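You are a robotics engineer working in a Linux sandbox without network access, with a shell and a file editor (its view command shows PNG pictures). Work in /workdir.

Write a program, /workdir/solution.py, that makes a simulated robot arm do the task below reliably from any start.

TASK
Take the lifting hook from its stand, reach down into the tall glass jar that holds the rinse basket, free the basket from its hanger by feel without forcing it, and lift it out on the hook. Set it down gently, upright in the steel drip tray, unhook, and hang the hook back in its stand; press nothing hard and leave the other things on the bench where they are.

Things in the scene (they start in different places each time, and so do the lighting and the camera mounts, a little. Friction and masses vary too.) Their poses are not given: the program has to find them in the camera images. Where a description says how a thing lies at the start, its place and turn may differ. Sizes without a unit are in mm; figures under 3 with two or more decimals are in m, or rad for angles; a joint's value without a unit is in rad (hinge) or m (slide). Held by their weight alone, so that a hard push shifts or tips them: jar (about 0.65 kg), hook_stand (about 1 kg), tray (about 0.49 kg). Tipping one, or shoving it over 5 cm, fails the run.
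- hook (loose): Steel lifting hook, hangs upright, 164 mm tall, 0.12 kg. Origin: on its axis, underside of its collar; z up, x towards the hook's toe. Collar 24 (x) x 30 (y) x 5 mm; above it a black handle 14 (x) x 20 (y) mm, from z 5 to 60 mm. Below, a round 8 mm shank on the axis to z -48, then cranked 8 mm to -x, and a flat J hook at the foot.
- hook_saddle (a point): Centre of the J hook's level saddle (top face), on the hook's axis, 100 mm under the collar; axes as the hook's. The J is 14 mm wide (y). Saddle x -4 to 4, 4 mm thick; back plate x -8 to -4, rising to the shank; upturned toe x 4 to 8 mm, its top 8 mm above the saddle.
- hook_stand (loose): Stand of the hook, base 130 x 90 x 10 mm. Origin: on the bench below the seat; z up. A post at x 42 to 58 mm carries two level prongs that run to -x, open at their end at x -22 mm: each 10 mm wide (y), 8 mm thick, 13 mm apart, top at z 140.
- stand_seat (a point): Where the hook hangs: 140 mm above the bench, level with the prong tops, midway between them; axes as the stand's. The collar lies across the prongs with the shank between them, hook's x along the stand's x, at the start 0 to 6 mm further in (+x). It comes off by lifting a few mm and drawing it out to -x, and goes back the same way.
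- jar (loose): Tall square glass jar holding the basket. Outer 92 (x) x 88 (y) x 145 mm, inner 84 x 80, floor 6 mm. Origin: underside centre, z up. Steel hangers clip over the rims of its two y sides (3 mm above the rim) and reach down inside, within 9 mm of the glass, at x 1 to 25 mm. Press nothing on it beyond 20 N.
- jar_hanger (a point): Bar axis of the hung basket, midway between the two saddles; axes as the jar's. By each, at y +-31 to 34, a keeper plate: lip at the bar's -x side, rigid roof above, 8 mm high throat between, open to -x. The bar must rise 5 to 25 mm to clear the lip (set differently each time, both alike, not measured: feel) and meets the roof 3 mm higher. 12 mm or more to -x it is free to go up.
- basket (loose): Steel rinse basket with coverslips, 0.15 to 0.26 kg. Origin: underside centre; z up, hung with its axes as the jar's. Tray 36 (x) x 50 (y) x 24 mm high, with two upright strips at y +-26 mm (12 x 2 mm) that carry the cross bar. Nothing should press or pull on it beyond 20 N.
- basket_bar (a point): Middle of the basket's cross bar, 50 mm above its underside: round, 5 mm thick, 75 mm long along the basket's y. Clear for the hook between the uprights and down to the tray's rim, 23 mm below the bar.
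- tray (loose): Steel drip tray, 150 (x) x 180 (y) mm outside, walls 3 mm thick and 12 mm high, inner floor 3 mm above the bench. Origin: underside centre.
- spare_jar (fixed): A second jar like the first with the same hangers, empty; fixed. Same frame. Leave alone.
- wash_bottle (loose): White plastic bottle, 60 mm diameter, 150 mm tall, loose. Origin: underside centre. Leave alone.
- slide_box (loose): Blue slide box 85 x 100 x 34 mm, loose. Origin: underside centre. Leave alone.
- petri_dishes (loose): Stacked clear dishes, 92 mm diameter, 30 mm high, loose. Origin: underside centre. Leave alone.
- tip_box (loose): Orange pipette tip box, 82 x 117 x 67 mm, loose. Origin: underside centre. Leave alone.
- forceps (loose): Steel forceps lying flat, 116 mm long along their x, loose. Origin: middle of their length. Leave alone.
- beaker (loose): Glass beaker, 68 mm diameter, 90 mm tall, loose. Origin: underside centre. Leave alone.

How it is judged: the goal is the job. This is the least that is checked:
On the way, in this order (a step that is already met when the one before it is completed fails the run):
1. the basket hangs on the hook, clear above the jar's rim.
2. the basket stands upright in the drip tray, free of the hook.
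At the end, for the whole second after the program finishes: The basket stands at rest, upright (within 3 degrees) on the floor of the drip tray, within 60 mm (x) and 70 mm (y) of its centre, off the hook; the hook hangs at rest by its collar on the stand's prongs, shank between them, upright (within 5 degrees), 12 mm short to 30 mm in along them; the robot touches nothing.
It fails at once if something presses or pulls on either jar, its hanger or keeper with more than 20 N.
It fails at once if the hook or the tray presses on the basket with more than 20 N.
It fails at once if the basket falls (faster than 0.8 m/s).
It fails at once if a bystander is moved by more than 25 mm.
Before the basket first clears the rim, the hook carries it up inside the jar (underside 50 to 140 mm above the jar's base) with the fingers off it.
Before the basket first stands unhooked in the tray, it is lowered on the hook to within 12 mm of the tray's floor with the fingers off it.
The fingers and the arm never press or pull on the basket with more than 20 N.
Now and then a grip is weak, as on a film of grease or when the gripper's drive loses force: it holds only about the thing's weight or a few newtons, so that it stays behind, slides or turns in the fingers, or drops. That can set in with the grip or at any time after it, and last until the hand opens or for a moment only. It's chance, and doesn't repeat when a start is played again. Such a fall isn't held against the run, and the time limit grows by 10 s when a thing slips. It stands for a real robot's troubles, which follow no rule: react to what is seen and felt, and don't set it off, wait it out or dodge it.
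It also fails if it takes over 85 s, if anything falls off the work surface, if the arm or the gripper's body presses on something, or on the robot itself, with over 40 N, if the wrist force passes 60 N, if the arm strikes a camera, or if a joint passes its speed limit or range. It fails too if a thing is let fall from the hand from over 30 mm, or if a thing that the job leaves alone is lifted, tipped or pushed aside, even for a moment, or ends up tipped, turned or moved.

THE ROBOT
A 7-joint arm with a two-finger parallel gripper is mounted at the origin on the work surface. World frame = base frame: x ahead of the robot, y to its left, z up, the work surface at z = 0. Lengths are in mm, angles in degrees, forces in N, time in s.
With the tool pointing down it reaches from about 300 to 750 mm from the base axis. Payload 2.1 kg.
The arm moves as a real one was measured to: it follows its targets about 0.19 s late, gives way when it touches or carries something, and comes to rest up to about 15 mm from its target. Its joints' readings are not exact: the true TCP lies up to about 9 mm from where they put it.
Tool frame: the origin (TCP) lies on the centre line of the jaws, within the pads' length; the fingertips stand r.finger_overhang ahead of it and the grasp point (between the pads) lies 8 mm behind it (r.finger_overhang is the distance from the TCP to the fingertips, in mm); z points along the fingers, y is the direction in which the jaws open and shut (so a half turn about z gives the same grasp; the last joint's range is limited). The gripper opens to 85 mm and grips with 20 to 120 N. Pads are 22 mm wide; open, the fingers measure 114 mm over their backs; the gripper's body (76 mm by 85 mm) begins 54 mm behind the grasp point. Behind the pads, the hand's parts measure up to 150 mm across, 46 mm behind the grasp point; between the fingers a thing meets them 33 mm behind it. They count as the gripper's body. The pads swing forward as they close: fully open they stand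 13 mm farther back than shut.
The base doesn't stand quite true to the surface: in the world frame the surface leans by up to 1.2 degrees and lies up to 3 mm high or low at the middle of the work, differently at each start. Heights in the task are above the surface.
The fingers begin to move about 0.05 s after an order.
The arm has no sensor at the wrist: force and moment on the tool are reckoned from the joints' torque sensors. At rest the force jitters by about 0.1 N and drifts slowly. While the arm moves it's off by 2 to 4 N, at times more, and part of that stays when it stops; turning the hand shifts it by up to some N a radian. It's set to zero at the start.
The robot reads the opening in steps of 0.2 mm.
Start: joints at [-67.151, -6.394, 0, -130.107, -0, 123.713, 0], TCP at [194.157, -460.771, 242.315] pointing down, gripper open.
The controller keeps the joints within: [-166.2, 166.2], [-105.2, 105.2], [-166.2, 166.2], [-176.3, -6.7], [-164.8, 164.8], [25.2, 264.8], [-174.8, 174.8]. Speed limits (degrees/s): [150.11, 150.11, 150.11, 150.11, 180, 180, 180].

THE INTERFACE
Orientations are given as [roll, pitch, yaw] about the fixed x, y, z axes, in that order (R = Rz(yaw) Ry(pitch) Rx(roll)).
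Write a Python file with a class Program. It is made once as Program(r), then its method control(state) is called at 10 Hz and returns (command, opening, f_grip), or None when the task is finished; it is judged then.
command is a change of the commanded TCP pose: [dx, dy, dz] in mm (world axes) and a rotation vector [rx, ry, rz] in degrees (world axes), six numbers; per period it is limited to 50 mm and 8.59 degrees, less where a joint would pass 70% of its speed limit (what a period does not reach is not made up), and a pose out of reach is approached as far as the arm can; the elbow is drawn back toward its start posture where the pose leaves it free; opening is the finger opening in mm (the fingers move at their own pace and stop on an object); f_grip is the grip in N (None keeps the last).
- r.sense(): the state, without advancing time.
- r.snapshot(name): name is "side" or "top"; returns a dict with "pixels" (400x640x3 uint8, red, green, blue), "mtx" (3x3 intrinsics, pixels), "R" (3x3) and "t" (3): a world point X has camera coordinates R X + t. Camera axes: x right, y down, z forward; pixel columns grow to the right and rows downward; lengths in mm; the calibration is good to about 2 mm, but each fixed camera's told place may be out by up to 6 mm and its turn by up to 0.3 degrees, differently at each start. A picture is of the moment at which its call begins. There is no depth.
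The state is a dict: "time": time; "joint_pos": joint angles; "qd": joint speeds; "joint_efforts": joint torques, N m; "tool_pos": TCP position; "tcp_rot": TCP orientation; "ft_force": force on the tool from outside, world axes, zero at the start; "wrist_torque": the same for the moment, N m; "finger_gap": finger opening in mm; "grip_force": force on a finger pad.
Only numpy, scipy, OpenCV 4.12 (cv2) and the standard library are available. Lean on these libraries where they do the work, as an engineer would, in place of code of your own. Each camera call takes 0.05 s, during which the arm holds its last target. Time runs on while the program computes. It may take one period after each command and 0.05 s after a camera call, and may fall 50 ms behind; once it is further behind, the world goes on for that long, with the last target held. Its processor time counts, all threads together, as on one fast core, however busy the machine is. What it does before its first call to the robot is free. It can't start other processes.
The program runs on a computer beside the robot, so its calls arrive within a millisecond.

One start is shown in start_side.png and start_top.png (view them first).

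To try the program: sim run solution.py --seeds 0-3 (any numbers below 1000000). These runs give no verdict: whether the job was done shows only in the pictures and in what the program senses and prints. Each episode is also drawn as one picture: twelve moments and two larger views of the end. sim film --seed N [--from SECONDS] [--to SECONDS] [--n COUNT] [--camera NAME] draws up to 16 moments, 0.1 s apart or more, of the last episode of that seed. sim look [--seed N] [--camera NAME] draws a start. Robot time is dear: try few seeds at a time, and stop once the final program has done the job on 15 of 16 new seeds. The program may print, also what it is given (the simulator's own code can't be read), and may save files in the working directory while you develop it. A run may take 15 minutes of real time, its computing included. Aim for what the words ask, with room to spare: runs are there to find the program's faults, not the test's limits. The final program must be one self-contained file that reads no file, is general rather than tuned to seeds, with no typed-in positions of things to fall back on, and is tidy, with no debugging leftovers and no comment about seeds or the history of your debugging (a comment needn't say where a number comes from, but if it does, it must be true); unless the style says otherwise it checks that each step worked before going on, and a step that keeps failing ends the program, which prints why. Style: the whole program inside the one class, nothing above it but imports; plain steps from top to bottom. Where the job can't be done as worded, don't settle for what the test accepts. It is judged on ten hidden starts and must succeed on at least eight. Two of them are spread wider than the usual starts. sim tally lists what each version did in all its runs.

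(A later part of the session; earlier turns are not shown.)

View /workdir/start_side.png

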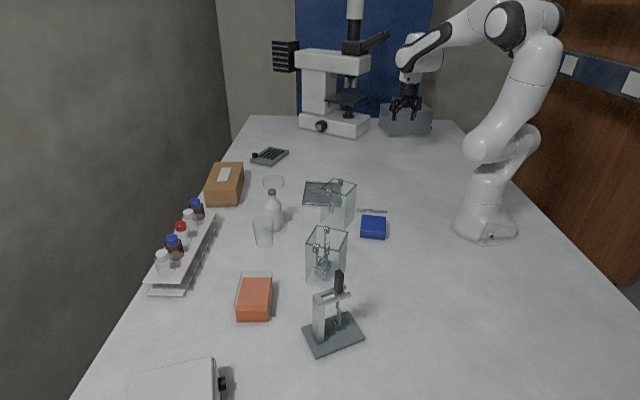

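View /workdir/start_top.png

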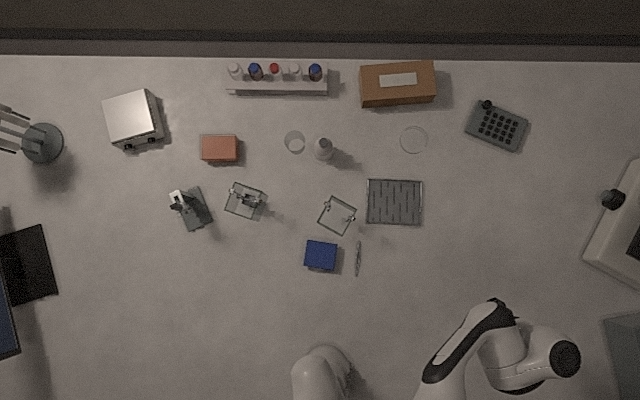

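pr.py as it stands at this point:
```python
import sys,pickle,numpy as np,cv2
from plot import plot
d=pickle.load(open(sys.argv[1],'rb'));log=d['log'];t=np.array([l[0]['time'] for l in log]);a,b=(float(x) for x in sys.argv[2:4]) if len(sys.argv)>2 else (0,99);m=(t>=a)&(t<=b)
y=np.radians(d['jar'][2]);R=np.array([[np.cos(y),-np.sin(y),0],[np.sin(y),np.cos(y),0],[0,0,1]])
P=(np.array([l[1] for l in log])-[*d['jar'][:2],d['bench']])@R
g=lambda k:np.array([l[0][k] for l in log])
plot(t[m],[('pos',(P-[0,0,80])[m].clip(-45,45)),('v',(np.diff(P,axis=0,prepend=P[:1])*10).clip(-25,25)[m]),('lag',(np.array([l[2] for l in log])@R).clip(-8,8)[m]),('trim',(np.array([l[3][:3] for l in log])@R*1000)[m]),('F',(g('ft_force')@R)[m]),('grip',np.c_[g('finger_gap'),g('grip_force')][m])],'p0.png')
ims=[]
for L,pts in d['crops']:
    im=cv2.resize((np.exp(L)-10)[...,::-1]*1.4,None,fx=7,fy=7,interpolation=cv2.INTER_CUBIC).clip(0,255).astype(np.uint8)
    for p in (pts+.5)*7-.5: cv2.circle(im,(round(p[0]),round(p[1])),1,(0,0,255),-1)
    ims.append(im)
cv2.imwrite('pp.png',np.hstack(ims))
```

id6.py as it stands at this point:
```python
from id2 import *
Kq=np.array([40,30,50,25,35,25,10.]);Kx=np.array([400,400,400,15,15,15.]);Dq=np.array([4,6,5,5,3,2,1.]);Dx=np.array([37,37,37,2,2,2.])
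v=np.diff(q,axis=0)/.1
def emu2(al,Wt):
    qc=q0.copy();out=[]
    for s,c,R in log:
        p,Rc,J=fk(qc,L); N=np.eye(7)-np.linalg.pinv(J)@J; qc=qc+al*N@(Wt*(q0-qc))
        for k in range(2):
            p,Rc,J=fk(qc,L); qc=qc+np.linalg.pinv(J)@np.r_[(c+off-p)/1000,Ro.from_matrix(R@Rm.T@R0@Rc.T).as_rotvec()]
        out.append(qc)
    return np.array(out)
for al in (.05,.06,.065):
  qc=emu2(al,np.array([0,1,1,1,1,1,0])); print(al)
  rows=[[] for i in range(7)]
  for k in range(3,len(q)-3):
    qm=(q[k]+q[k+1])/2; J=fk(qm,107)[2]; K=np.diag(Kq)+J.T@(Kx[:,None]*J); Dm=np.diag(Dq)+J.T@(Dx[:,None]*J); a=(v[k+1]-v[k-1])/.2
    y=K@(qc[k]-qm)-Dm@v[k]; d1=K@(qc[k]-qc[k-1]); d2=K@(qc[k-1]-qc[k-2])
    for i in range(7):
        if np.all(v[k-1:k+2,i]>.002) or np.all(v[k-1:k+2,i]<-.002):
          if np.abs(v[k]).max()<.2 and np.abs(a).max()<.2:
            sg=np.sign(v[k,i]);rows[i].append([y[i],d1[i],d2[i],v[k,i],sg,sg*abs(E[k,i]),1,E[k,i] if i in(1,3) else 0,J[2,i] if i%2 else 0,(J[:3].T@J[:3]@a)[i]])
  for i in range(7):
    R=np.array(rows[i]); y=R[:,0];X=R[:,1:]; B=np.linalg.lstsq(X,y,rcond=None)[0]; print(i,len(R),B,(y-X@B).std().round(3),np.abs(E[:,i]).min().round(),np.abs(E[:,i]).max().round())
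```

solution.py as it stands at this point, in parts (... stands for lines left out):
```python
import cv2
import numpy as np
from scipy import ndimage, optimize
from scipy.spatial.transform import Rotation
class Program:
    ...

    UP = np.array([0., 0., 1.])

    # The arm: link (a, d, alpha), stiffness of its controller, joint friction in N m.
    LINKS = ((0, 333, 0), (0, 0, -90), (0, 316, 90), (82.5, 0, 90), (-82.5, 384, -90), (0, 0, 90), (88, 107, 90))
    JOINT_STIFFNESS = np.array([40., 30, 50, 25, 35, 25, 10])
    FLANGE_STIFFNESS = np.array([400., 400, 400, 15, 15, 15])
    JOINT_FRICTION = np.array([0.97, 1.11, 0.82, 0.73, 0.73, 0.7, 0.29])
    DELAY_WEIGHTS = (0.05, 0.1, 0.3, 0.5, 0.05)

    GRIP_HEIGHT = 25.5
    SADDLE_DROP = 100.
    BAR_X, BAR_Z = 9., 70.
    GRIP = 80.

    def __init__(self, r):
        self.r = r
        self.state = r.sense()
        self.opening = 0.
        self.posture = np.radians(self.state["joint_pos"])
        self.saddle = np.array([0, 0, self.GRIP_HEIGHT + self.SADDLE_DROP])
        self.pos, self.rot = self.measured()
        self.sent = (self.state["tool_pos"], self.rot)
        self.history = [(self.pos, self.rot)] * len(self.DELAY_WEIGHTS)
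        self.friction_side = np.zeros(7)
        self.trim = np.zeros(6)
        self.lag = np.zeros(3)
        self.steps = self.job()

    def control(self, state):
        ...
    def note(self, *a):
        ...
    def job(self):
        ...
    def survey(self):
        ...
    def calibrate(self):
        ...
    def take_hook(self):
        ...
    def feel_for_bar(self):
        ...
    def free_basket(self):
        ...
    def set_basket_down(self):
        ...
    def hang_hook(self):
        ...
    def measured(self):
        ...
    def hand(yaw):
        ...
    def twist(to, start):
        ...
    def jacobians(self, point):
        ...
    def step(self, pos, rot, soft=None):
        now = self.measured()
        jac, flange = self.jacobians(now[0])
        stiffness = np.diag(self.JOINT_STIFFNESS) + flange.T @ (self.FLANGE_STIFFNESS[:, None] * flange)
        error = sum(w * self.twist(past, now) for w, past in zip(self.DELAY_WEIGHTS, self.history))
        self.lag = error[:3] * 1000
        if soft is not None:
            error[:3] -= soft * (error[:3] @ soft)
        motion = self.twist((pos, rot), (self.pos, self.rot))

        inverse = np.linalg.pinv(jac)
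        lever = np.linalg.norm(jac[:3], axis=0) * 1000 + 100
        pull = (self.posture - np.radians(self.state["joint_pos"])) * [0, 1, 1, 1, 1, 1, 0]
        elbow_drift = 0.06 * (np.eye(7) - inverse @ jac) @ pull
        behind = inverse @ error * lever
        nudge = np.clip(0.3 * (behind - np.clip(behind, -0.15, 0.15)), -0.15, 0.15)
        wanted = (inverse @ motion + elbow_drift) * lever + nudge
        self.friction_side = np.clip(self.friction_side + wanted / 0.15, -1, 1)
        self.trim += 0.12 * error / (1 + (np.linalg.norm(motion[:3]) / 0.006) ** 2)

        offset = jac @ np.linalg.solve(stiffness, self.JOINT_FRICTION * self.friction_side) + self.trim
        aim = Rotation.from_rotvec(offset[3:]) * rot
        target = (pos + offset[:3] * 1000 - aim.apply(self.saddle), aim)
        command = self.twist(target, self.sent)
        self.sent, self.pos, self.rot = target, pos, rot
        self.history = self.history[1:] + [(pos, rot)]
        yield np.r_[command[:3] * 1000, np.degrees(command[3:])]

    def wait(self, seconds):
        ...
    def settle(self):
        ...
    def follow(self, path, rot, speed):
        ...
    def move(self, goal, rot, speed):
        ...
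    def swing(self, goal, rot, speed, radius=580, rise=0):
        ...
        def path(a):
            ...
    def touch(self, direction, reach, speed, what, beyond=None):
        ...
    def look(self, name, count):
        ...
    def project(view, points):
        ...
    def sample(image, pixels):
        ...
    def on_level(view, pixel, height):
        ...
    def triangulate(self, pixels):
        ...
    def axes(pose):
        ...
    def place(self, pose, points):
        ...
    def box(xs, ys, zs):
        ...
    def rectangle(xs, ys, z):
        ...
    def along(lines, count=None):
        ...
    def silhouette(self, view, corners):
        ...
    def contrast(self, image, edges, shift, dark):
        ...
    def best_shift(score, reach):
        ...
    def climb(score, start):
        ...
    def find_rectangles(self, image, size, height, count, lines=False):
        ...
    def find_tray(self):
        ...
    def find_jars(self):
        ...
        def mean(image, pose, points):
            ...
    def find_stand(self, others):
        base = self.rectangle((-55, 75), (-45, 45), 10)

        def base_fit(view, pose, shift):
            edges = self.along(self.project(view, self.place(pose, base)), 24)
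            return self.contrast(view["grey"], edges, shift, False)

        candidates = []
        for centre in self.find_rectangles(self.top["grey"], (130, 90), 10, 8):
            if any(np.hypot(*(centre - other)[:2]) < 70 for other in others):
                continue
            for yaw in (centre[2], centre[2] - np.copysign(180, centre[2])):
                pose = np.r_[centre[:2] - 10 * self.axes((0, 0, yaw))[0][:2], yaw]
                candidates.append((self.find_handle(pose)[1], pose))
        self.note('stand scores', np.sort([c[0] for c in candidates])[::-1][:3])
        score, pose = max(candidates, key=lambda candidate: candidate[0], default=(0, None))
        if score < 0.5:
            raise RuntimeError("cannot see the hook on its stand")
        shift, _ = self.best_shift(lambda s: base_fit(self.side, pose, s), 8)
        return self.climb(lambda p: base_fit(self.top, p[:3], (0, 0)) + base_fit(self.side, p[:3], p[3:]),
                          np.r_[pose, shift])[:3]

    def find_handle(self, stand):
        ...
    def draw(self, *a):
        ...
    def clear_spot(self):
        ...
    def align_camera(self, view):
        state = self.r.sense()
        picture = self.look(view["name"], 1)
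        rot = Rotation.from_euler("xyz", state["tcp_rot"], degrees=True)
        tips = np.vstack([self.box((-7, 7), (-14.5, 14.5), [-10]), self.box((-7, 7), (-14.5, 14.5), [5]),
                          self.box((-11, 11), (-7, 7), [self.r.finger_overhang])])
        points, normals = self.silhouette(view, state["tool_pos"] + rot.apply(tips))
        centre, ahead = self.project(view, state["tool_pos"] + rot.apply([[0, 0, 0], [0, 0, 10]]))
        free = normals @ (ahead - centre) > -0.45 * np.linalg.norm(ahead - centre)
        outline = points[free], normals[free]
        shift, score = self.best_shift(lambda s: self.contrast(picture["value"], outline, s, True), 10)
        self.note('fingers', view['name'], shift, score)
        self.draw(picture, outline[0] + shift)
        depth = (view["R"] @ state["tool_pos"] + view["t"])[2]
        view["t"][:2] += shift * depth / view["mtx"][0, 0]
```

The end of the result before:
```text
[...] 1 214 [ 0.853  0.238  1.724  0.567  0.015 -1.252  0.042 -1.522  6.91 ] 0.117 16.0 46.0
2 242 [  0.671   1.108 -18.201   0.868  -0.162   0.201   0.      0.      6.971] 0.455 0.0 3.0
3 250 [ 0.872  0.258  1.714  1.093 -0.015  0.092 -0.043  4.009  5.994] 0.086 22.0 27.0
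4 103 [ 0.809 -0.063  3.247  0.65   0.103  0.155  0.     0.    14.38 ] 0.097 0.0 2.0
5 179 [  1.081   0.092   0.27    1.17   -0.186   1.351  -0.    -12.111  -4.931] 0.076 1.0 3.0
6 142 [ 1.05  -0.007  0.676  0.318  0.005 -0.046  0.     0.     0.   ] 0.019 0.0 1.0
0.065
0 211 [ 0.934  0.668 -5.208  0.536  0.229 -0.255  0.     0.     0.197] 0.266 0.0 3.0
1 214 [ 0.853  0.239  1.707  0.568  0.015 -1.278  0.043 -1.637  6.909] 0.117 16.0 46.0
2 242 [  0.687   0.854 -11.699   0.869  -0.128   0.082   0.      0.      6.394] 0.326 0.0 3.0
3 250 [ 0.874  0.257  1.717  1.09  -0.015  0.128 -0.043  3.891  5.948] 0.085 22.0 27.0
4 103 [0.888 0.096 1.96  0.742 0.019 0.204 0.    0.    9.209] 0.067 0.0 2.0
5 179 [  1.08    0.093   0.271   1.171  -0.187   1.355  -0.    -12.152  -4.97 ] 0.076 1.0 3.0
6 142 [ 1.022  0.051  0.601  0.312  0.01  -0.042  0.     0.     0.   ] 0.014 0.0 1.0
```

```bash
cd /workdir; sed -i 's/for al in (.05,.06,.065)/for al in (.072,.077,.085)/; s/sg\*abs(E\[k,i\]),1,/sg*abs(E[k,i])*(i==1),1,/' id6.py; python3 id6.py; python3 -c "
import pickle,numpy as np
np.set_printoptions(precision=2,suppress=True,linewidth=200)
d=pickle.load(open('data/r_1799221057496.pkl','rb'))
for l in d['log']:
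  if 22<l[0]['time']<25.2: print(round(l[0]['time'],1),l[2],l[3]*1000,l[0]['joint_pos'],l[0]['joint_efforts'][[1,3,5]])
"
```

```text
0.072
0 211 [ 0.978  0.397  0.899  0.819 -0.    -0.145  0.     0.     2.846] 0.196 0.0 3.0
1 214 [ 0.854  0.239  1.698  0.568  0.015 -1.301  0.044 -1.736  6.91 ] 0.118 16.0 46.0
2 242 [ 0.717  0.513 -3.647  0.799  0.    -0.044  0.     0.     5.879] 0.196 0.0 3.0
3 250 [ 0.875  0.26   1.681  0.725 -0.     0.066 -0.04   3.838  5.892] 0.084 22.0 27.0
4 103 [ 0.988  0.307  0.351  0.778 -0.     0.198  0.     0.     2.746] 0.045 0.0 2.0
5 179 [  1.043   0.093   0.324   0.718  -0.      1.182   0.    -11.677  -4.29 ] 0.078 1.0 3.0
6 142 [ 0.985  0.131  0.49   0.311  0.    -0.038  0.     0.     0.   ] 0.01 0.0 1.0
0.077
0 211 [ 0.994  0.143  5.534  0.868 -0.    -0.087  0.     0.     4.078] 0.189 0.0 3.0
1 214 [ 0.854  0.239  1.701  0.567  0.015 -1.31   0.044 -1.773  6.911] 0.118 16.0 46.0
2 242 [ 0.738  0.286  2.857  0.81  -0.    -0.113  0.     0.     5.452] 0.15 0.0 3.0
3 250 [ 0.875  0.261  1.663  0.726 -0.     0.117 -0.04   3.755  5.874] 0.084 22.0 27.0
4 103 [ 1.053  0.44  -0.661  0.791 -0.     0.184  0.     0.    -1.355] 0.052 0.0 2.0
5 179 [  1.042   0.093   0.332   0.718  -0.      1.182   0.    -11.681  -4.279] 0.078 1.0 3.0
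6 142 [ 0.962  0.182  0.411  0.309  0.    -0.035  0.     0.     0.   ] 0.008 0.0 1.0
0.085
0 211 [ 1.011 -0.237 12.751  0.931 -0.    -0.017  0.     0.     5.852] 0.235 0.0 3.0
1 214 [ 0.855  0.237  1.718  0.565  0.015 -1.317  0.044 -1.79   6.912] 0.119 16.0 46.0
2 242 [ 0.774 -0.054 12.797  0.815 -0.    -0.194  0.     0.     4.925] 0.195 0.0 3.0
3 250 [ 0.874  0.263  1.624  0.728 -0.     0.194 -0.042  3.665  5.861] 0.083 22.0 27.0
4 103 [ 1.149  0.623 -2.073  0.809  0.     0.165  0.     0.    -7.122] 0.081 0.0 2.0
5 179 [  1.042   0.092   0.35    0.717  -0.      1.181   0.    -11.672  -4.238] 0.077 1.0 3.0
6 142 [ 0.928  0.257  0.289  0.305  0.    -0.031  0.     0.     0.   ] 0.01 0.0 1.0
22.1 [0.79 1.52 0.  ] [ 1.99  1.9   6.31  3.95 -6.17  2.88] [ -9.57  23.64  -2.14 -93.85   0.88 117.54  57.4 ] [-45.31  26.12   1.83]
22.2 [ 1.36  0.88 -0.23] [ 2.07  1.95  6.29  3.99 -6.13  2.84] [ -9.57  23.97  -2.01 -93.33   0.88 117.33  57.41] [-45.14  26.22   1.97]
22.3 [ 2.07 -0.42 -0.76] [ 2.21  1.92  6.24  3.94 -6.07  2.67] [ -9.55  24.46  -1.76 -92.54   0.87 117.03  57.58] [-44.58  25.57   1.7 ]
22.4 [ 2.56 -1.43 -1.2 ] [ 2.43  1.8   6.14  3.84 -5.98  2.38] [ -9.43  25.14  -1.57 -91.47   0.84 116.65  57.84] [-45.01  25.75   1.74]
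22.5 [ 2.55 -2.07 -1.28] [ 2.72  1.57  6.    3.68 -5.85  1.93] [ -9.27  25.99  -1.44 -90.21   0.8  116.23  58.12] [-46.03  25.8    1.76]
22.6 [ 1.88 -2.4  -0.9 ] [ 2.94  1.28  5.89  3.54 -5.73  1.45] [ -9.12  26.86  -1.36 -88.94   0.77 115.84  58.37] [-46.32  25.66   1.88]
22.7 [ 0.6  -2.04 -0.14] [ 3.02  1.03  5.87  3.37 -5.61  0.99] [ -9.07  27.62  -1.3  -87.9    0.77 115.55  58.49] [-47.2   25.81   1.97]
22.8 [-0.74 -1.23  0.68] [ 2.93  0.88  5.96  3.22 -5.5   0.54] [ -9.07  28.14  -1.3  -87.21   0.77 115.38  58.5 ] [-47.4   25.51   1.59]
22.9 [-1.62 -0.91  1.13] [ 2.73  0.78  6.09  3.07 -5.42  0.12] [ -9.07  28.42  -1.3  -86.84   0.77 115.28  58.52] [-47.72  25.61   1.69]
23.0 [-1.68 -0.86  1.05] [ 2.53  0.67  6.22  2.92 -5.35 -0.25] [ -9.07  28.44  -1.3  -86.78   0.77 115.24  58.54] [-48.73  25.33   1.65]
23.1 [-1.59 -0.86  1.06] [ 2.34  0.57  6.34  2.77 -5.3  -0.57] [ -9.07  28.44  -1.3  -86.78   0.77 115.23  58.57] [-49.25  24.58   1.72]
23.2 [-1.58 -0.86  1.06] [ 2.15  0.47  6.47  2.62 -5.26 -0.83] [ -9.07  28.44  -1.3  -86.78   0.77 115.23  58.59] [-49.42  24.3    1.67]
23.3 [-1.58 -0.87  1.06] [ 1.96  0.36  6.6   2.47 -5.21 -1.04] [ -9.07  28.44  -1.3  -86.78   0.77 115.23  58.62] [-49.44  24.29   1.62]
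23.4 [-1.59 -0.87  1.06] [ 1.77  0.26  6.73  2.31 -5.17 -1.21] [ -9.07  28.44  -1.3  -86.78   0.77 115.23  58.64] [-49.43  24.31   1.69]
23.5 [-1.59 -0.82  1.01] [ 1.58  0.16  6.85  2.16 -5.11 -1.33] [ -9.08  28.44  -1.3  -86.78   0.77 115.23  58.65] [-49.44  24.19   1.71]
23.6 [-1.62 -0.73  0.9 ] [ 1.39  0.07  6.96  2.01 -5.04 -1.43] [ -9.08  28.43  -1.3  -86.78   0.77 115.23  58.66] [-49.65  24.27   1.69]
23.7 [-1.65 -0.59  0.73] [ 1.19  0.    7.04  1.87 -4.94 -1.49] [ -9.1   28.42  -1.3  -86.78   0.77 115.23  58.67] [-49.67  24.28   1.69]
23.8 [-1.7  -0.44  0.53] [ 0.98 -0.05  7.11  1.73 -4.81 -1.52] [ -9.11  28.4   -1.3  -86.78   0.77 115.23  58.67] [-49.8   24.26   1.75]
23.9 [-1.74 -0.31  0.35] [ 0.77 -0.09  7.15  1.6  -4.64 -1.53] [ -9.12  28.39  -1.3  -86.78   0.77 115.23  58.67] [-49.82  24.16   1.71]
24.0 [-1.77 -0.23  0.21] [ 0.56 -0.12  7.17  1.47 -4.45 -1.52] [ -9.12  28.37  -1.3  -86.78   0.77 115.23  58.67] [-49.98  24.29   1.69]
24.1 [-1.8  -0.15  0.1 ] [ 0.35 -0.13  7.19  1.34 -4.25 -1.49] [ -9.13  28.36  -1.3  -86.78   0.77 115.23  58.67] [-50.18  24.4    1.81]
24.2 [-1.78 -0.11  0.04] [ 0.13 -0.15  7.19  1.22 -4.03 -1.45] [ -9.13  28.35  -1.3  -86.79   0.77 115.23  58.68] [-49.89  24.35   1.74]
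24.3 [-1.65 -0.11  0.04] [-0.07 -0.16  7.2   1.09 -3.83 -1.4 ] [ -9.14  28.34  -1.3  -86.81   0.77 115.23  58.68] [-49.84  24.26   1.83]
24.4 [-1.48 -0.1   0.04] [-0.24 -0.17  7.2   0.95 -3.65 -1.34] [ -9.14  28.32  -1.3  -86.84   0.77 115.23  58.68] [-49.97  24.32   1.8 ]
24.5 [-1.28 -0.12  0.05] [-0.4  -0.19  7.21  0.81 -3.5  -1.28] [ -9.14  28.3   -1.3  -86.88   0.77 115.23  58.68] [-50.14  24.54   1.89]
24.6 [-1.08 -0.12  0.03] [-0.52 -0.2   7.21  0.68 -3.37 -1.22] [ -9.14  28.27  -1.3  -86.91   0.77 115.23  58.68] [-50.03  24.43   1.87]
24.7 [-0.9  -0.08 -0.01] [-0.62 -0.21  7.21  0.56 -3.27 -1.16] [ -9.14  28.25  -1.3  -86.94   0.76 115.23  58.69] [-49.18  24.24   2.24]
24.8 [-0.5   0.03 -0.31] [-0.68 -0.21  7.21  0.48 -3.27 -1.08] [ -9.14  28.25  -1.3  -86.99   0.73 115.23  58.7 ] [-47.58  24.28   3.19]
24.9 [ 0.33  0.07 -0.52] [-0.64 -0.2   7.21  0.42 -3.46 -0.99] [ -9.14  28.25  -1.3  -87.09   0.7  115.23  58.72] [-47.17  23.94   3.09]
25.0 [ 0.95  0.08 -0.65] [-0.54 -0.19  7.21  0.37 -3.77 -0.9 ] [ -9.14  28.25  -1.3  -87.23   0.68 115.31  58.73] [-47.5   24.24   3.15]
25.1 [ 1.28  0.1  -0.79] [-0.39 -0.18  7.21  0.33 -4.1  -0.8 ] [ -9.14  28.25  -1.3  -87.38   0.67 115.46  58.73] [-47.26  24.1    3.12]
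25.2 [ 1.49  0.11 -0.94] [-0.22 -0.17  7.21  0.31 -4.43 -0.71] [ -9.14  28.25  -1.3  -87.54   0.66 115.63  58.73] [-46.49  23.58   3.  ]
```

```bash
cd /workdir; python3 - <<'E'
s=open('solution.py').read()
def rep(a,b):
    global s
    assert s.count(a)==1,a
    s=s.replace(a,b)
rep("    JOINT_FRICTION = np.array([0.97, 1.11, 0.82, 0.73, 0.73, 0.7, 0.29])\n","""    JOINT_FRICTION = np.array([0.92, 0.57, 0.8, 0.73, 0.76, 0.71, 0.3])
    LOAD_FRICTION = np.array([0, 0.015, 0, 0, 0, 0, 0])
    EXTRA_DAMPING = np.array([1.5, 4.7, 1.5, 4.2, 0.3, 0.3, 1.])
    MOVING_MASS = 5.
""")
rep("elbow_drift = 0.06 *","elbow_drift = 0.075 *")
rep("""        offset = jac @ np.linalg.solve(stiffness, self.JOINT_FRICTION * self.friction_side) + self.trim
""","""        friction = self.JOINT_FRICTION + self.LOAD_FRICTION * np.abs(self.state["joint_efforts"])
        torque = (friction * self.friction_side + self.EXTRA_DAMPING * (inverse @ motion) / 0.1
                  + self.MOVING_MASS * flange[:3].T @ (motion - self.motion)[:3] / 0.1 ** 2)
        self.motion = motion
        offset = jac @ np.linalg.solve(stiffness, torque) + self.trim
""")
rep("        self.trim = np.zeros(6)\n","        self.trim, self.motion = np.zeros(6), np.zeros(6)\n")
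open('solution.py','w').write(s)
E
cat solution.py devtail.py > dev.py; sim run dev.py --seeds 4-11 | grep -v -e 'stand scores' -e survey -e 'hook out' -e over -e pulled -e lifted -e unhooked -e drawn | cut -c1-150
```

```text
seed 4: ran (58.79 s, 0.39 s of it while the program computed)
  printed:
    6.0 fingers top [-2.9  3.3] 0.85
    6.0 fingers side [ 2.8 -0.3] 0.51
    6.0 calibrated [394.8 241.9 133.9] [577.3 202.2 -19.8] [ 407.  -228.8    0. ]
    10.6 gripped 13.04 77.91 [0.1 1.3 0.2]
    18.8 wall [-0.4 -1. ]
    23.1 bar top 69.31
    28.2 bar side 11.95
    32.0 roof 19.88 4.99
    45.1 landed 2.04 [0.6 0.7 0.9 0.8 0.6 0.6 0.6 0.6 0.6 0.6 0.6 0.6 0.7 0.7 0.7 0.7 0.7 0.7 0.7 0.7 0.8 1.8 2.8 3.8]
    56.0 seated [ 3.9  1.  -0. ]
    data/r_1799221205663.pkl
seed 5: ran (13.24 s, 0.44 s of it while the program computed)
  printed:
    6.3 fingers top [-3.1  2.1] 0.89
    6.3 fingers side [ -5.9 -10.6] 0.63
    6.3 calibrated [400.9 346.1 114.6] [603.4 -80.5 -10.5] [ 476.2 -266.5  -15. ]
    11.9 gripped 0.0 17.79 [ 9.7  8.3 14.3]
    Stopped at 11.9 s: the fingers did not close on the hook's handle
    data/r_1799221148580.pkl
seed 6: ran (13.99 s, 0.49 s of it while the program computed)
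  printed:
    6.9 fingers top [-2.3  3.8] 0.8
    6.9 fingers side [ -4.9 -10.8] 0.58
    6.9 calibrated [558.4 325.2 108.5] [581.3 128.6  -5.9] [ 495.1 -270.8  -20. ]
    12.7 gripped 19.87 85.18 [ 8.   5.2 17.6]
    Stopped at 12.7 s: the fingers did not close on the hook's handle
    data/r_1799221151690.pkl
seed 7: ran (59.03 s, 0.43 s of it while the program computed)
  printed:
    6.0 fingers top [-2.2  3.3] 0.84
    6.0 fingers side [ 3.5 -1.1] 0.56
    6.0 calibrated [512.9 295.5 136.1] [693.8 -66.8 -12.4] [ 415.1 -407.2    0. ]
    9.8 gripped 13.04 77.89 [-0.3  0.2  0.4]
    18.6 wall [-1.3 -6.1]
    23.0 bar top 67.46
    27.2 bar side 4.93
    30.9 roof 18.56 5.19
    44.5 landed -9.22 [0.5 0.5 0.7 0.6 0.5 0.5 0.5 0.5 0.5 0.5 0.5 0.5 0.5 0.5 0.5 0.5 0.5 0.5 0.5 0.5 0.5 0.5 0.6 0.6 0.6 0.6 0.6 0.6 0.6 0.6 0.6 1.2
    56.2 seated [ 3.3  1.7 -0. ]
    data/r_1799221203688.pkl
seed 8: ran (59.25 s, 0.65 s of it while the program computed)
  printed:
    6.3 fingers top [-1.9  2.2] 0.81
    6.3 fingers side [ 4.1 -3.1] 0.71
    6.3 calibrated [432.3 280.7 134.7] [493.3 103.3  13.2] [ 346.5 -289.6   -5. ]
    10.2 gripped 13.04 78.06 [-0.3 -0.1  0.6]
    19.1 wall [-0.4  1.5]
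    23.1 bar top 71.81
    28.1 bar side 9.78
    31.6 roof 18.58 3.05
    44.6 landed 0.06 [0.5 0.6 0.6 0.4 0.5 0.6 0.6 0.6 0.6 0.6 0.6 0.6 0.6 0.6 0.6 0.6 0.6 0.6 0.6 0.6 0.6 0.6 0.8 1.9 3. ]
    56.5 seated [ 3.4  1.7 -0. ]
    data/r_1799221224763.pkl
seed 9: ran (54.97 s, 0.47 s of it while the program computed)
  printed:
    5.9 fingers top [-3.8 -0.6] 0.9
    5.9 fingers side [1.9 2.1] 0.63
    5.9 calibrated [459.4 198.5 129. ] [530.6 -15.5  12.3] [ 452.6 -243.1   15. ]
    9.6 gripped 13.04 78.39 [-0.7  0.2  0.5]
    18.5 wall [-0.2  1.1]
    22.5 bar top 72.23
    27.0 bar side 7.76
    30.5 roof 17.82 3.88
    41.7 landed 1.39 [0.4 0.5 0.8 0.6 0.5 0.5 0.5 0.5 0.5 0.5 0.5 0.5 0.5 0.5 0.6 0.6 0.6 0.6 0.6 0.6 0.6 0.8 2.  3. ]
    52.2 seated [ 3.5  1.1 -0. ]
    data/r_1799221224212.pkl
seed 10: ran (60.26 s, 0.46 s of it while the program computed)
  printed:
    6.0 fingers top [-2.8  2. ] 0.82
    6.0 fingers side [3.9 1. ] 0.6
    6.0 calibrated [464.1 298.4 134.8] [644.1  93.4 -16.3] [ 580.8 -408.8  -10. ]
    9.5 gripped 13.04 78.24 [-0.6 -0.1  0.3]
    18.0 wall [-0.6 -2. ]
    22.4 bar top 67.55
    27.3 bar side 9.89
    31.9 roof 28.2 4.26
    45.8 landed -4.27 [0.3 0.2 0.3 0.1 0.1 0.1 0.1 0.1 0.1 0.1 0.1 0.1 0.1 0.1 0.1 0.1 0.2 0.2 0.2 0.2 0.2 0.2 0.2 0.2 0.2 0.2 0.7 1.8 2.9]
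    57.5 seated [ 3.7  0.8 -0. ]
    data/r_1799221286353.pkl
seed 11: ran (59.13 s, 0.62 s of it while the program computed)
  printed:
    6.1 fingers top [-2.6  4.7] 0.83
    6.1 fingers side [ 0.9 -2.1] 0.63
    6.1 calibrated [579.6 213.  126.3] [485.7  13.9 -21.3] [ 448.2 -409.2  -15. ]
    10.6 gripped 13.04 77.99 [0.  0.2 0.1]
    19.7 wall [0.4 0.9]
    23.7 bar top 72.29
    28.2 bar side 8.26
    32.1 roof 21.59 4.3
    45.0 landed 1.05 [0.3 0.4 0.6 0.5 0.4 0.4 0.4 0.4 0.4 0.4 0.4 0.4 0.4 0.4 0.4 0.4 0.4 0.4 0.5 0.5 0.5 0.6 1.7 2.8 3.8]
    56.3 seated [ 3.   2.  -0.1]
    data/r_1799221293913.pkl
8 run
```

```bash
cd /workdir; python3 - <<'E'
s=open('solution.py').read()
def rep(a,b):
    global s
    assert s.count(a)==1,a
    s=s.replace(a,b)
rep('''        shift, score = self.best_shift(lambda s: self.contrast(picture["value"], outline, s, True), 10)
''','''        covered = np.tanh(np.maximum(view["value"] - picture["value"], 0))
        around = np.vstack([self.box([0], range(-45, 46, 5), [27]), self.box([0], (-45, -35, -25, 25, 35, 45), (5, 15))])
        around = self.project(view, state["tool_pos"] + rot.apply(around))
        shift, score = self.best_shift(lambda s: self.contrast(picture["value"], outline, s, True)
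                                       - 2 * self.sample(covered, around + s[:, None]).mean(axis=1), 9)
''')
open('solution.py','w').write(s)
E
cat solution.py devtail.py > dev.py; cat >> dev.py <<'E'
    def job(s):
        s.survey()
        yield from s.calibrate()
        yield from s.take_hook()
        s.look('side',2)
        for yaw in (0,90):
            rot=Rotation.from_euler('x',25,degrees=True)*Rotation.from_euler('xyz',[180,0,yaw-90],degrees=True)
            yield from s.move([400,560,330],rot,120)
            yield from s.settle()
            s.look('side',3)
E
sim run dev.py --seeds 5-7 | grep -e seed -e fingers -e calib -e data -e grip; cat > t6.py <<'E'
import pickle,glob,sys,numpy as np,cv2
from solution import Program as P
from scipy.spatial.transform import Rotation
rows=[]
for f in sorted(glob.glob('data/r_*'))[-3:]:
    d=pickle.load(open(f,'rb'));out=[]
    for st,v,n in d['pics'][-3:]:
        v['t']=d['side'];R=Rotation.from_euler('xyz',st['tcp_rot'],degrees=True)
        u,w=P.project(v,st['tool_pos']+R.apply([0,0,50])).astype(int);k=6
        im=cv2.resize((np.exp(v['log'].astype(np.float32))-10)[w-50:w+50,u-40:u+40,::-1]*1.4,None,fx=k,fy=k,interpolation=cv2.INTER_CUBIC).clip(0,255).astype(np.uint8)
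        for xs,ys,zs,col in(((-11,11),(-14,14),(-25,11),(0,0,255)),((-15,15),(-12,12),(20.5,25.5),(0,255,0)),((-7,7),(-8,8),(117.5,129.5),(255,0,0))):
            uv=(P.project(v,st['tool_pos']+R.apply(P.box(xs,ys,zs)))-[u-40,w-50]+.5)*k
            cv2.polylines(im,[cv2.convexHull(uv.astype(np.int32))],True,col,1)
        out.append(im)
    rows.append(np.hstack(out))
cv2.imwrite('pp.png',np.vstack(rows))
E
python3 t6.py
```

View /workdir/pp.png

```text
seed 5: ran (21.52 s, 0.72 s of it while the program computed)
    6.6 fingers top [-2.8  2. ] 0.84
    6.6 fingers side [ 3.8 -1.4] -0.01
    6.6 calibrated [420.8 340.2 137.1] [599.4 -78.7 -10.5] [ 474.6 -261.8  -15. ]
    10.5 gripped 13.04 78.07 [-0.4  0.1  0.4]
    data/r_1799221370960.pkl
seed 6: ran (23.16 s, 0.76 s of it while the program computed)
    7.2 fingers top [-2.2  3.8] 0.76
    7.2 fingers side [4.5 0.2] 0.33
    7.2 calibrated [577.9 318.9 134.3] [578.3 125.8  -5.9] [ 493.8 -266.2  -20. ]
    11.5 gripped 13.87 16.2 [-0.7  0.2  0.2]
    data/r_1799221391558.pkl
seed 7: ran (21.69 s, 0.49 s of it while the program computed)
    6.1 fingers top [-2.   3.4] 0.76
    6.1 fingers side [ 3.5 -1.1] 0.45
    6.1 calibrated [513.1 296.2 136.8] [693.8 -66.  -12.4] [ 415.4 -406.2    0. ]
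    9.9 gripped 13.04 77.89 [-0.3  0.2  0.4]
    data/r_1799221370349.pkl
seed 5 drawn, picture: /workdir/pics/film_47_5.png
seed 6 drawn, picture: /workdir/pics/film_47_6.png
seed 7 drawn, picture: /workdir/pics/film_47_7.png
```

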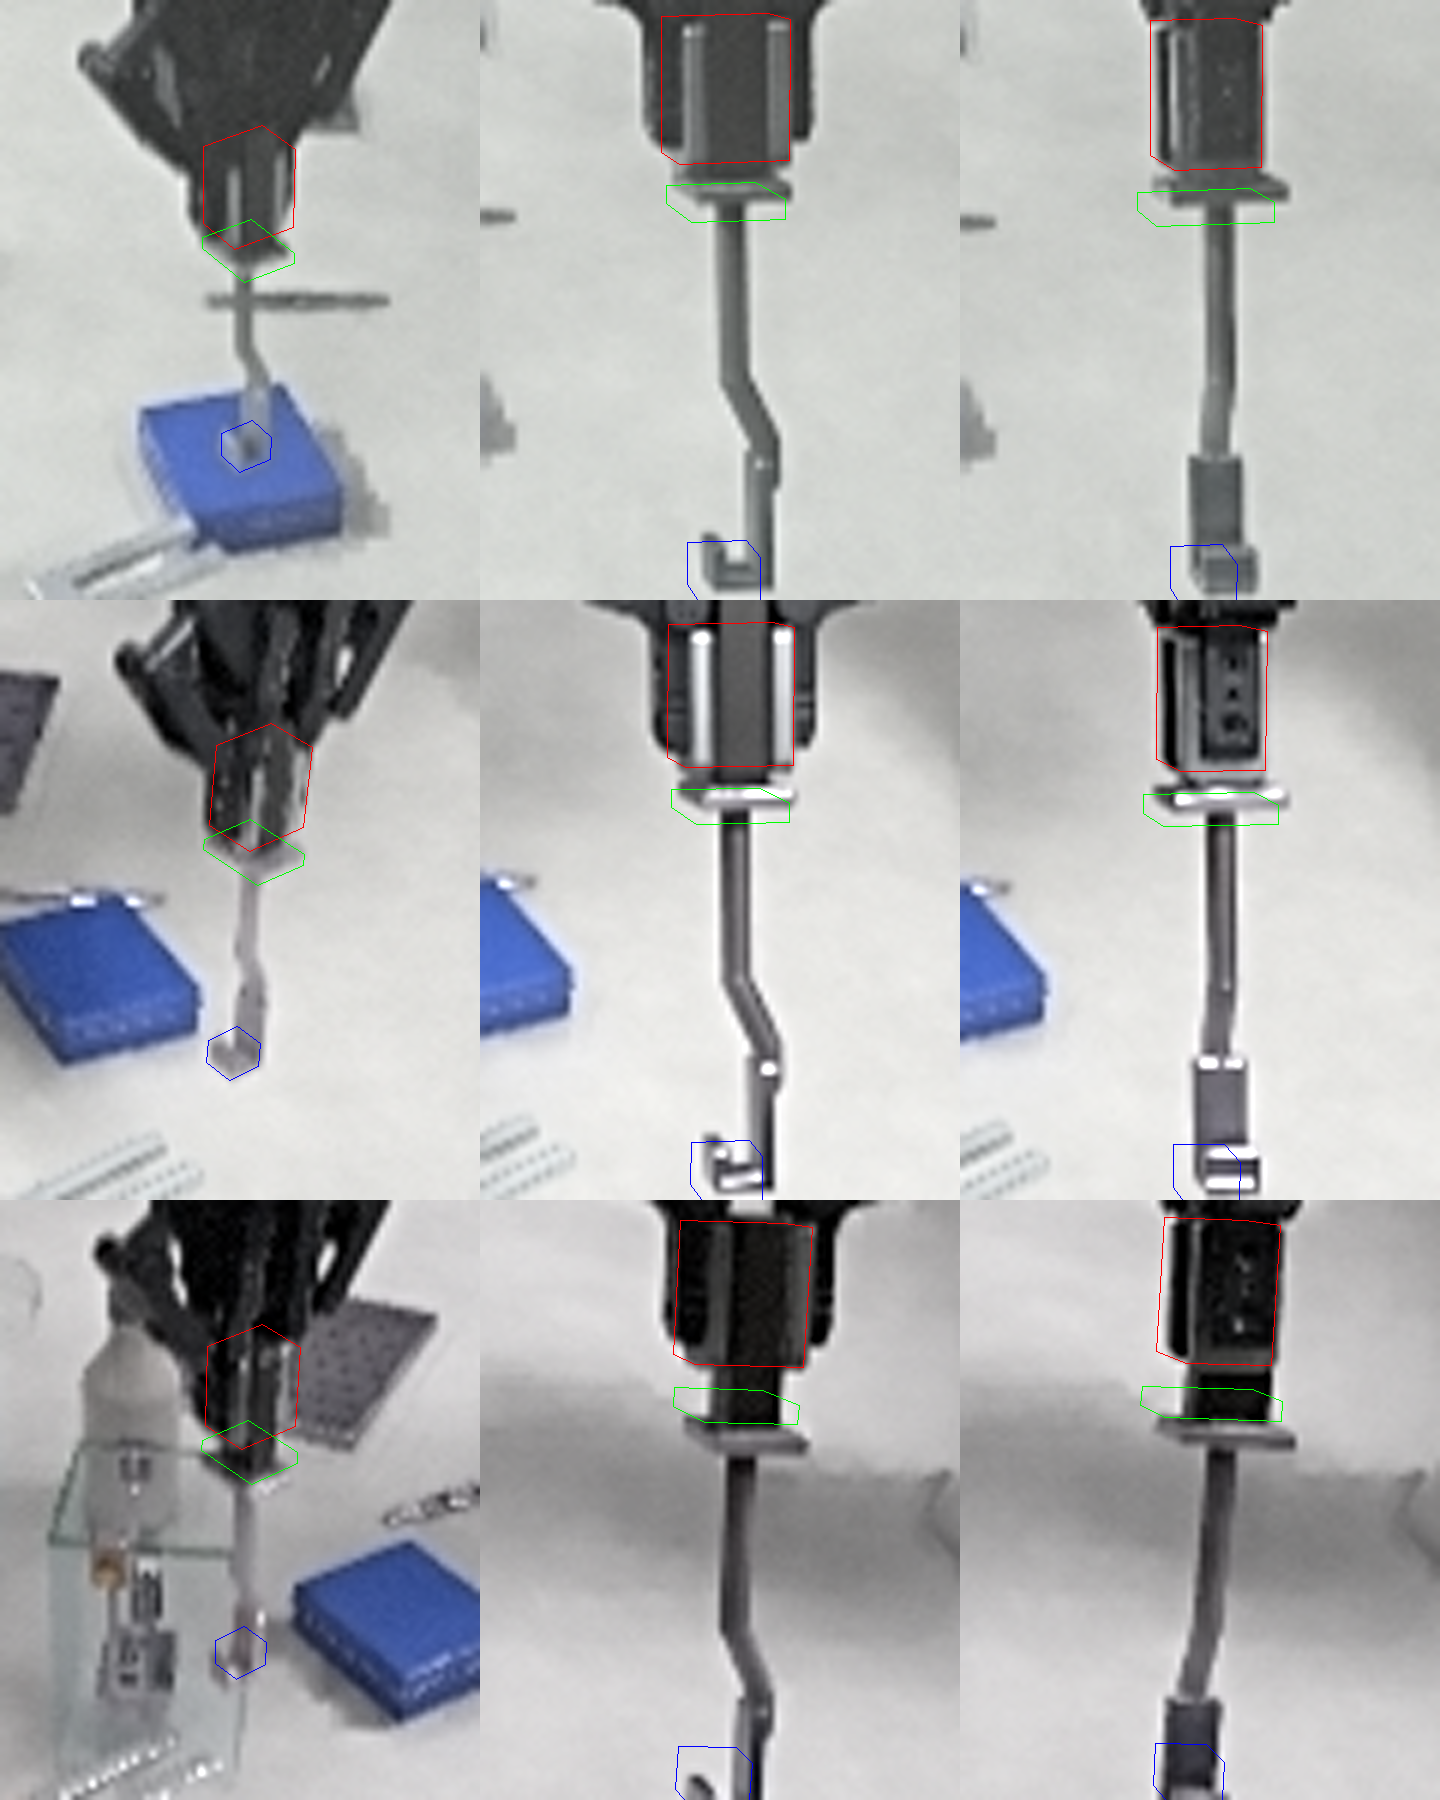

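```bash
cd /workdir; python3 -c "
import pickle,numpy as np
np.set_printoptions(precision=2,suppress=True,linewidth=200)
d=pickle.load(open('data/r_1799221391558.pkl','rb'))
for l in d['log']:
  t=l[0]['time']
  if 10.7<t<13 or (t>13 and round(t*10)%5==0): print(round(t,1),round(l[0]['finger_gap'],2),round(l[0]['grip_force'],1),l[1],l[0]['ft_force'],l[3][2]*1000)
d=pickle.load(open('data/r_1799221205663.pkl','rb'))
print(np.array([l[0]['grip_force'] for l in d['log']])[90:560:3])
"; python3 pr.py data/r_1799221203688.pkl
```

View /workdir/p0.png

```text
10.8 44.92 0.0 [578.06 320.21  34.52] [-2.73  0.38  1.45] 4.221089791102709
10.9 44.92 0.0 [577.97 319.96  34.39] [-2.43  0.48  1.4 ] 4.2087129863566775
11.0 39.12 0.0 [577.91 319.8   34.34] [-2.62  0.39  0.95] 4.20177000012693
11.1 24.22 0.0 [577.86 319.66  34.35] [-2.63  0.28  0.98] 4.194644999522765
11.2 13.04 77.8 [577.96 319.61  34.8 ] [-2.3   0.37  0.11] 4.1330759075740975
11.3 13.04 77.8 [577.47 319.31  34.73] [-1.05  0.54 -0.2 ] 4.079517342571763
11.4 13.04 77.9 [577.28 319.18  34.54] [-1.77 -0.03  0.75] 4.048721336198361
11.5 13.87 16.2 [577.24 319.14  34.48] [-1.66  0.34  0.52] 4.027194010296156
11.6 13.87 13.5 [577.26 319.07  34.46] [-1.47  0.44  0.54] 4.01820064153247
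11.7 13.87 13.4 [577.43 319.04  34.59] [-1.36  0.03 -0.26] 4.073399681316829
11.8 13.87 13.4 [577.73 319.05  35.76] [-1.01  0.76 -0.59] 4.24570916648247
11.9 13.87 13.4 [577.77 319.01  38.52] [-1.6  -0.19 -1.5 ] 4.5456612282003315
12.0 13.87 13.3 [577.51 318.9   41.98] [-1.54  0.13 -1.77] 4.8629947078115965
12.1 13.87 13.3 [577.27 318.89  44.75] [-2.52  0.03 -1.25] 5.097989675812154
12.2 13.87 13.3 [577.35 319.03  46.07] [-1.82 -0.02 -2.02] 5.266348493898094
12.3 13.87 13.3 [575.19 317.59  46.23] [-1.14 -0.23 -1.25] 5.421378625217446
12.4 13.87 13.3 [572.16 315.26  46.46] [-1.22 -0.47  0.35] 5.550217664765241
12.5 13.87 13.3 [568.58 312.42  46.89] [-0.72  0.56 -0.06] 5.646400121432554
12.6 13.87 13.2 [564.48 309.14  47.39] [-0.1   0.44 -0.35] 5.712354575766083
12.7 13.04 79.2 [560.4  305.34  48.05] [-1.22  0.35 -1.81] 5.7395687536654005
12.8 13.04 79.2 [556.16 300.86  48.47] [-0.13  0.01 -0.96] 5.740441659552973
12.9 13.04 79.2 [551.92 296.82  48.59] [-1.04  1.32 -1.63] 5.731335298220863
13.0 13.04 79.2 [547.89 293.59  48.6 ] [-0.38  0.51 -1.33] 5.718474816632373
13.5 13.04 79.2 [541.91 289.6   55.31] [-0.96  0.14 -2.67] 5.700923643680717
14.0 13.04 79.2 [541.47 288.63 130.29] [-1.58  0.21 -2.04] 5.700986245190242
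14.5 13.04 79.2 [539.9  287.45 177.06] [-1.35  0.94 -1.19] 5.4299709565731185
15.0 13.04 79.3 [532.16 308.33 188.07] [-1.27  0.34 -1.41] 5.768839821199306
15.5 13.04 79.4 [507.14 356.51 215.77] [-0.7  -0.69 -1.52] 5.834481682796287
16.0 13.04 79.4 [470.76 421.83 252.58] [-0.26 -0.87 -1.07] 5.905232327839707
16.5 13.04 79.4 [436.42 489.82 288.99] [ 0.5  -0.86  0.02] 6.032097473066409
17.0 13.04 79.4 [409.48 540.06 316.71] [ 0.05  0.09 -0.35] 6.5643245239774615
17.5 13.04 79.4 [401.24 557.82 327.64] [ 0.55 -0.09 -0.56] 8.06308611201804
18.0 13.04 79.4 [399.32 560.92 329.39] [ 0.35 -0.3  -1.36] 8.751869152220483
18.5 13.04 79.4 [399.84 560.53 329.87] [ 0.04 -0.11 -0.56] 8.863038117878078
19.0 13.04 79.5 [400.7  559.71 329.71] [-0.62 -0.13 -0.25] 9.000282282835691
19.5 13.04 79.5 [400.59 559.56 329.92] [-0.91  0.3  -0.61] 9.092029532085185
20.0 13.04 79.5 [400.36 559.73 329.91] [-1.76  0.99  0.41] 9.142384177146115
20.5 13.04 79.5 [400.07 560.08 330.14] [-3.3  -0.61  0.07] 9.129172798817383
21.0 13.04 79.5 [399.79 560.42 330.35] [-3.39 -0.79  0.07] 8.966685953853554
21.5 13.04 79.5 [399.54 560.49 330.21] [-3.82 -0.47  0.56] 8.78055021602673
[ 0.    0.   78.51 77.91 77.89 77.88 77.88 77.88 77.88 77.88 77.88 77.88 77.89 77.87 77.79 77.78 77.8  77.81 77.82 77.82 77.82 77.82 77.82 77.82 77.82 77.82 77.82 77.82 77.82 77.82 77.8  77.83 77.83
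 77.83 77.83 77.83 77.83 77.83 77.83 77.83 77.83 77.83 77.83 77.83 78.2  78.12 78.12 78.11 78.11 78.11 78.11 78.11 78.11 78.11 78.11 78.11 78.11 78.11 78.11 78.11 77.92 77.85 77.81 77.92 77.91 77.92
 77.82 77.81 77.81 77.81 77.81 77.82 77.82 77.82 77.83 77.83 77.83 77.85 77.84 77.84 77.84 77.84 77.84 77.84 77.84 77.84 77.84 77.84 77.84 77.84 77.84 77.84 77.84 77.84 77.84 77.85 77.88 77.88 77.88
 77.88 77.88 77.88 77.88 77.88 77.88 77.88 77.88 77.88 77.88 77.88 77.88 77.88 77.88 77.88 77.88 77.88 77.88 78.15 78.4  78.45 78.45 78.45 78.45 78.45 78.45 78.45 78.45 78.45 78.45 78.46 78.48 78.51
 78.52 78.54 78.54 78.54 78.53 78.53 78.52 78.51 78.51 78.51 78.51 78.51 78.51 78.51 78.51 78.51 78.5  78.5  78.5  78.51 78.51 78.51 78.62  0.    0.  ]
```

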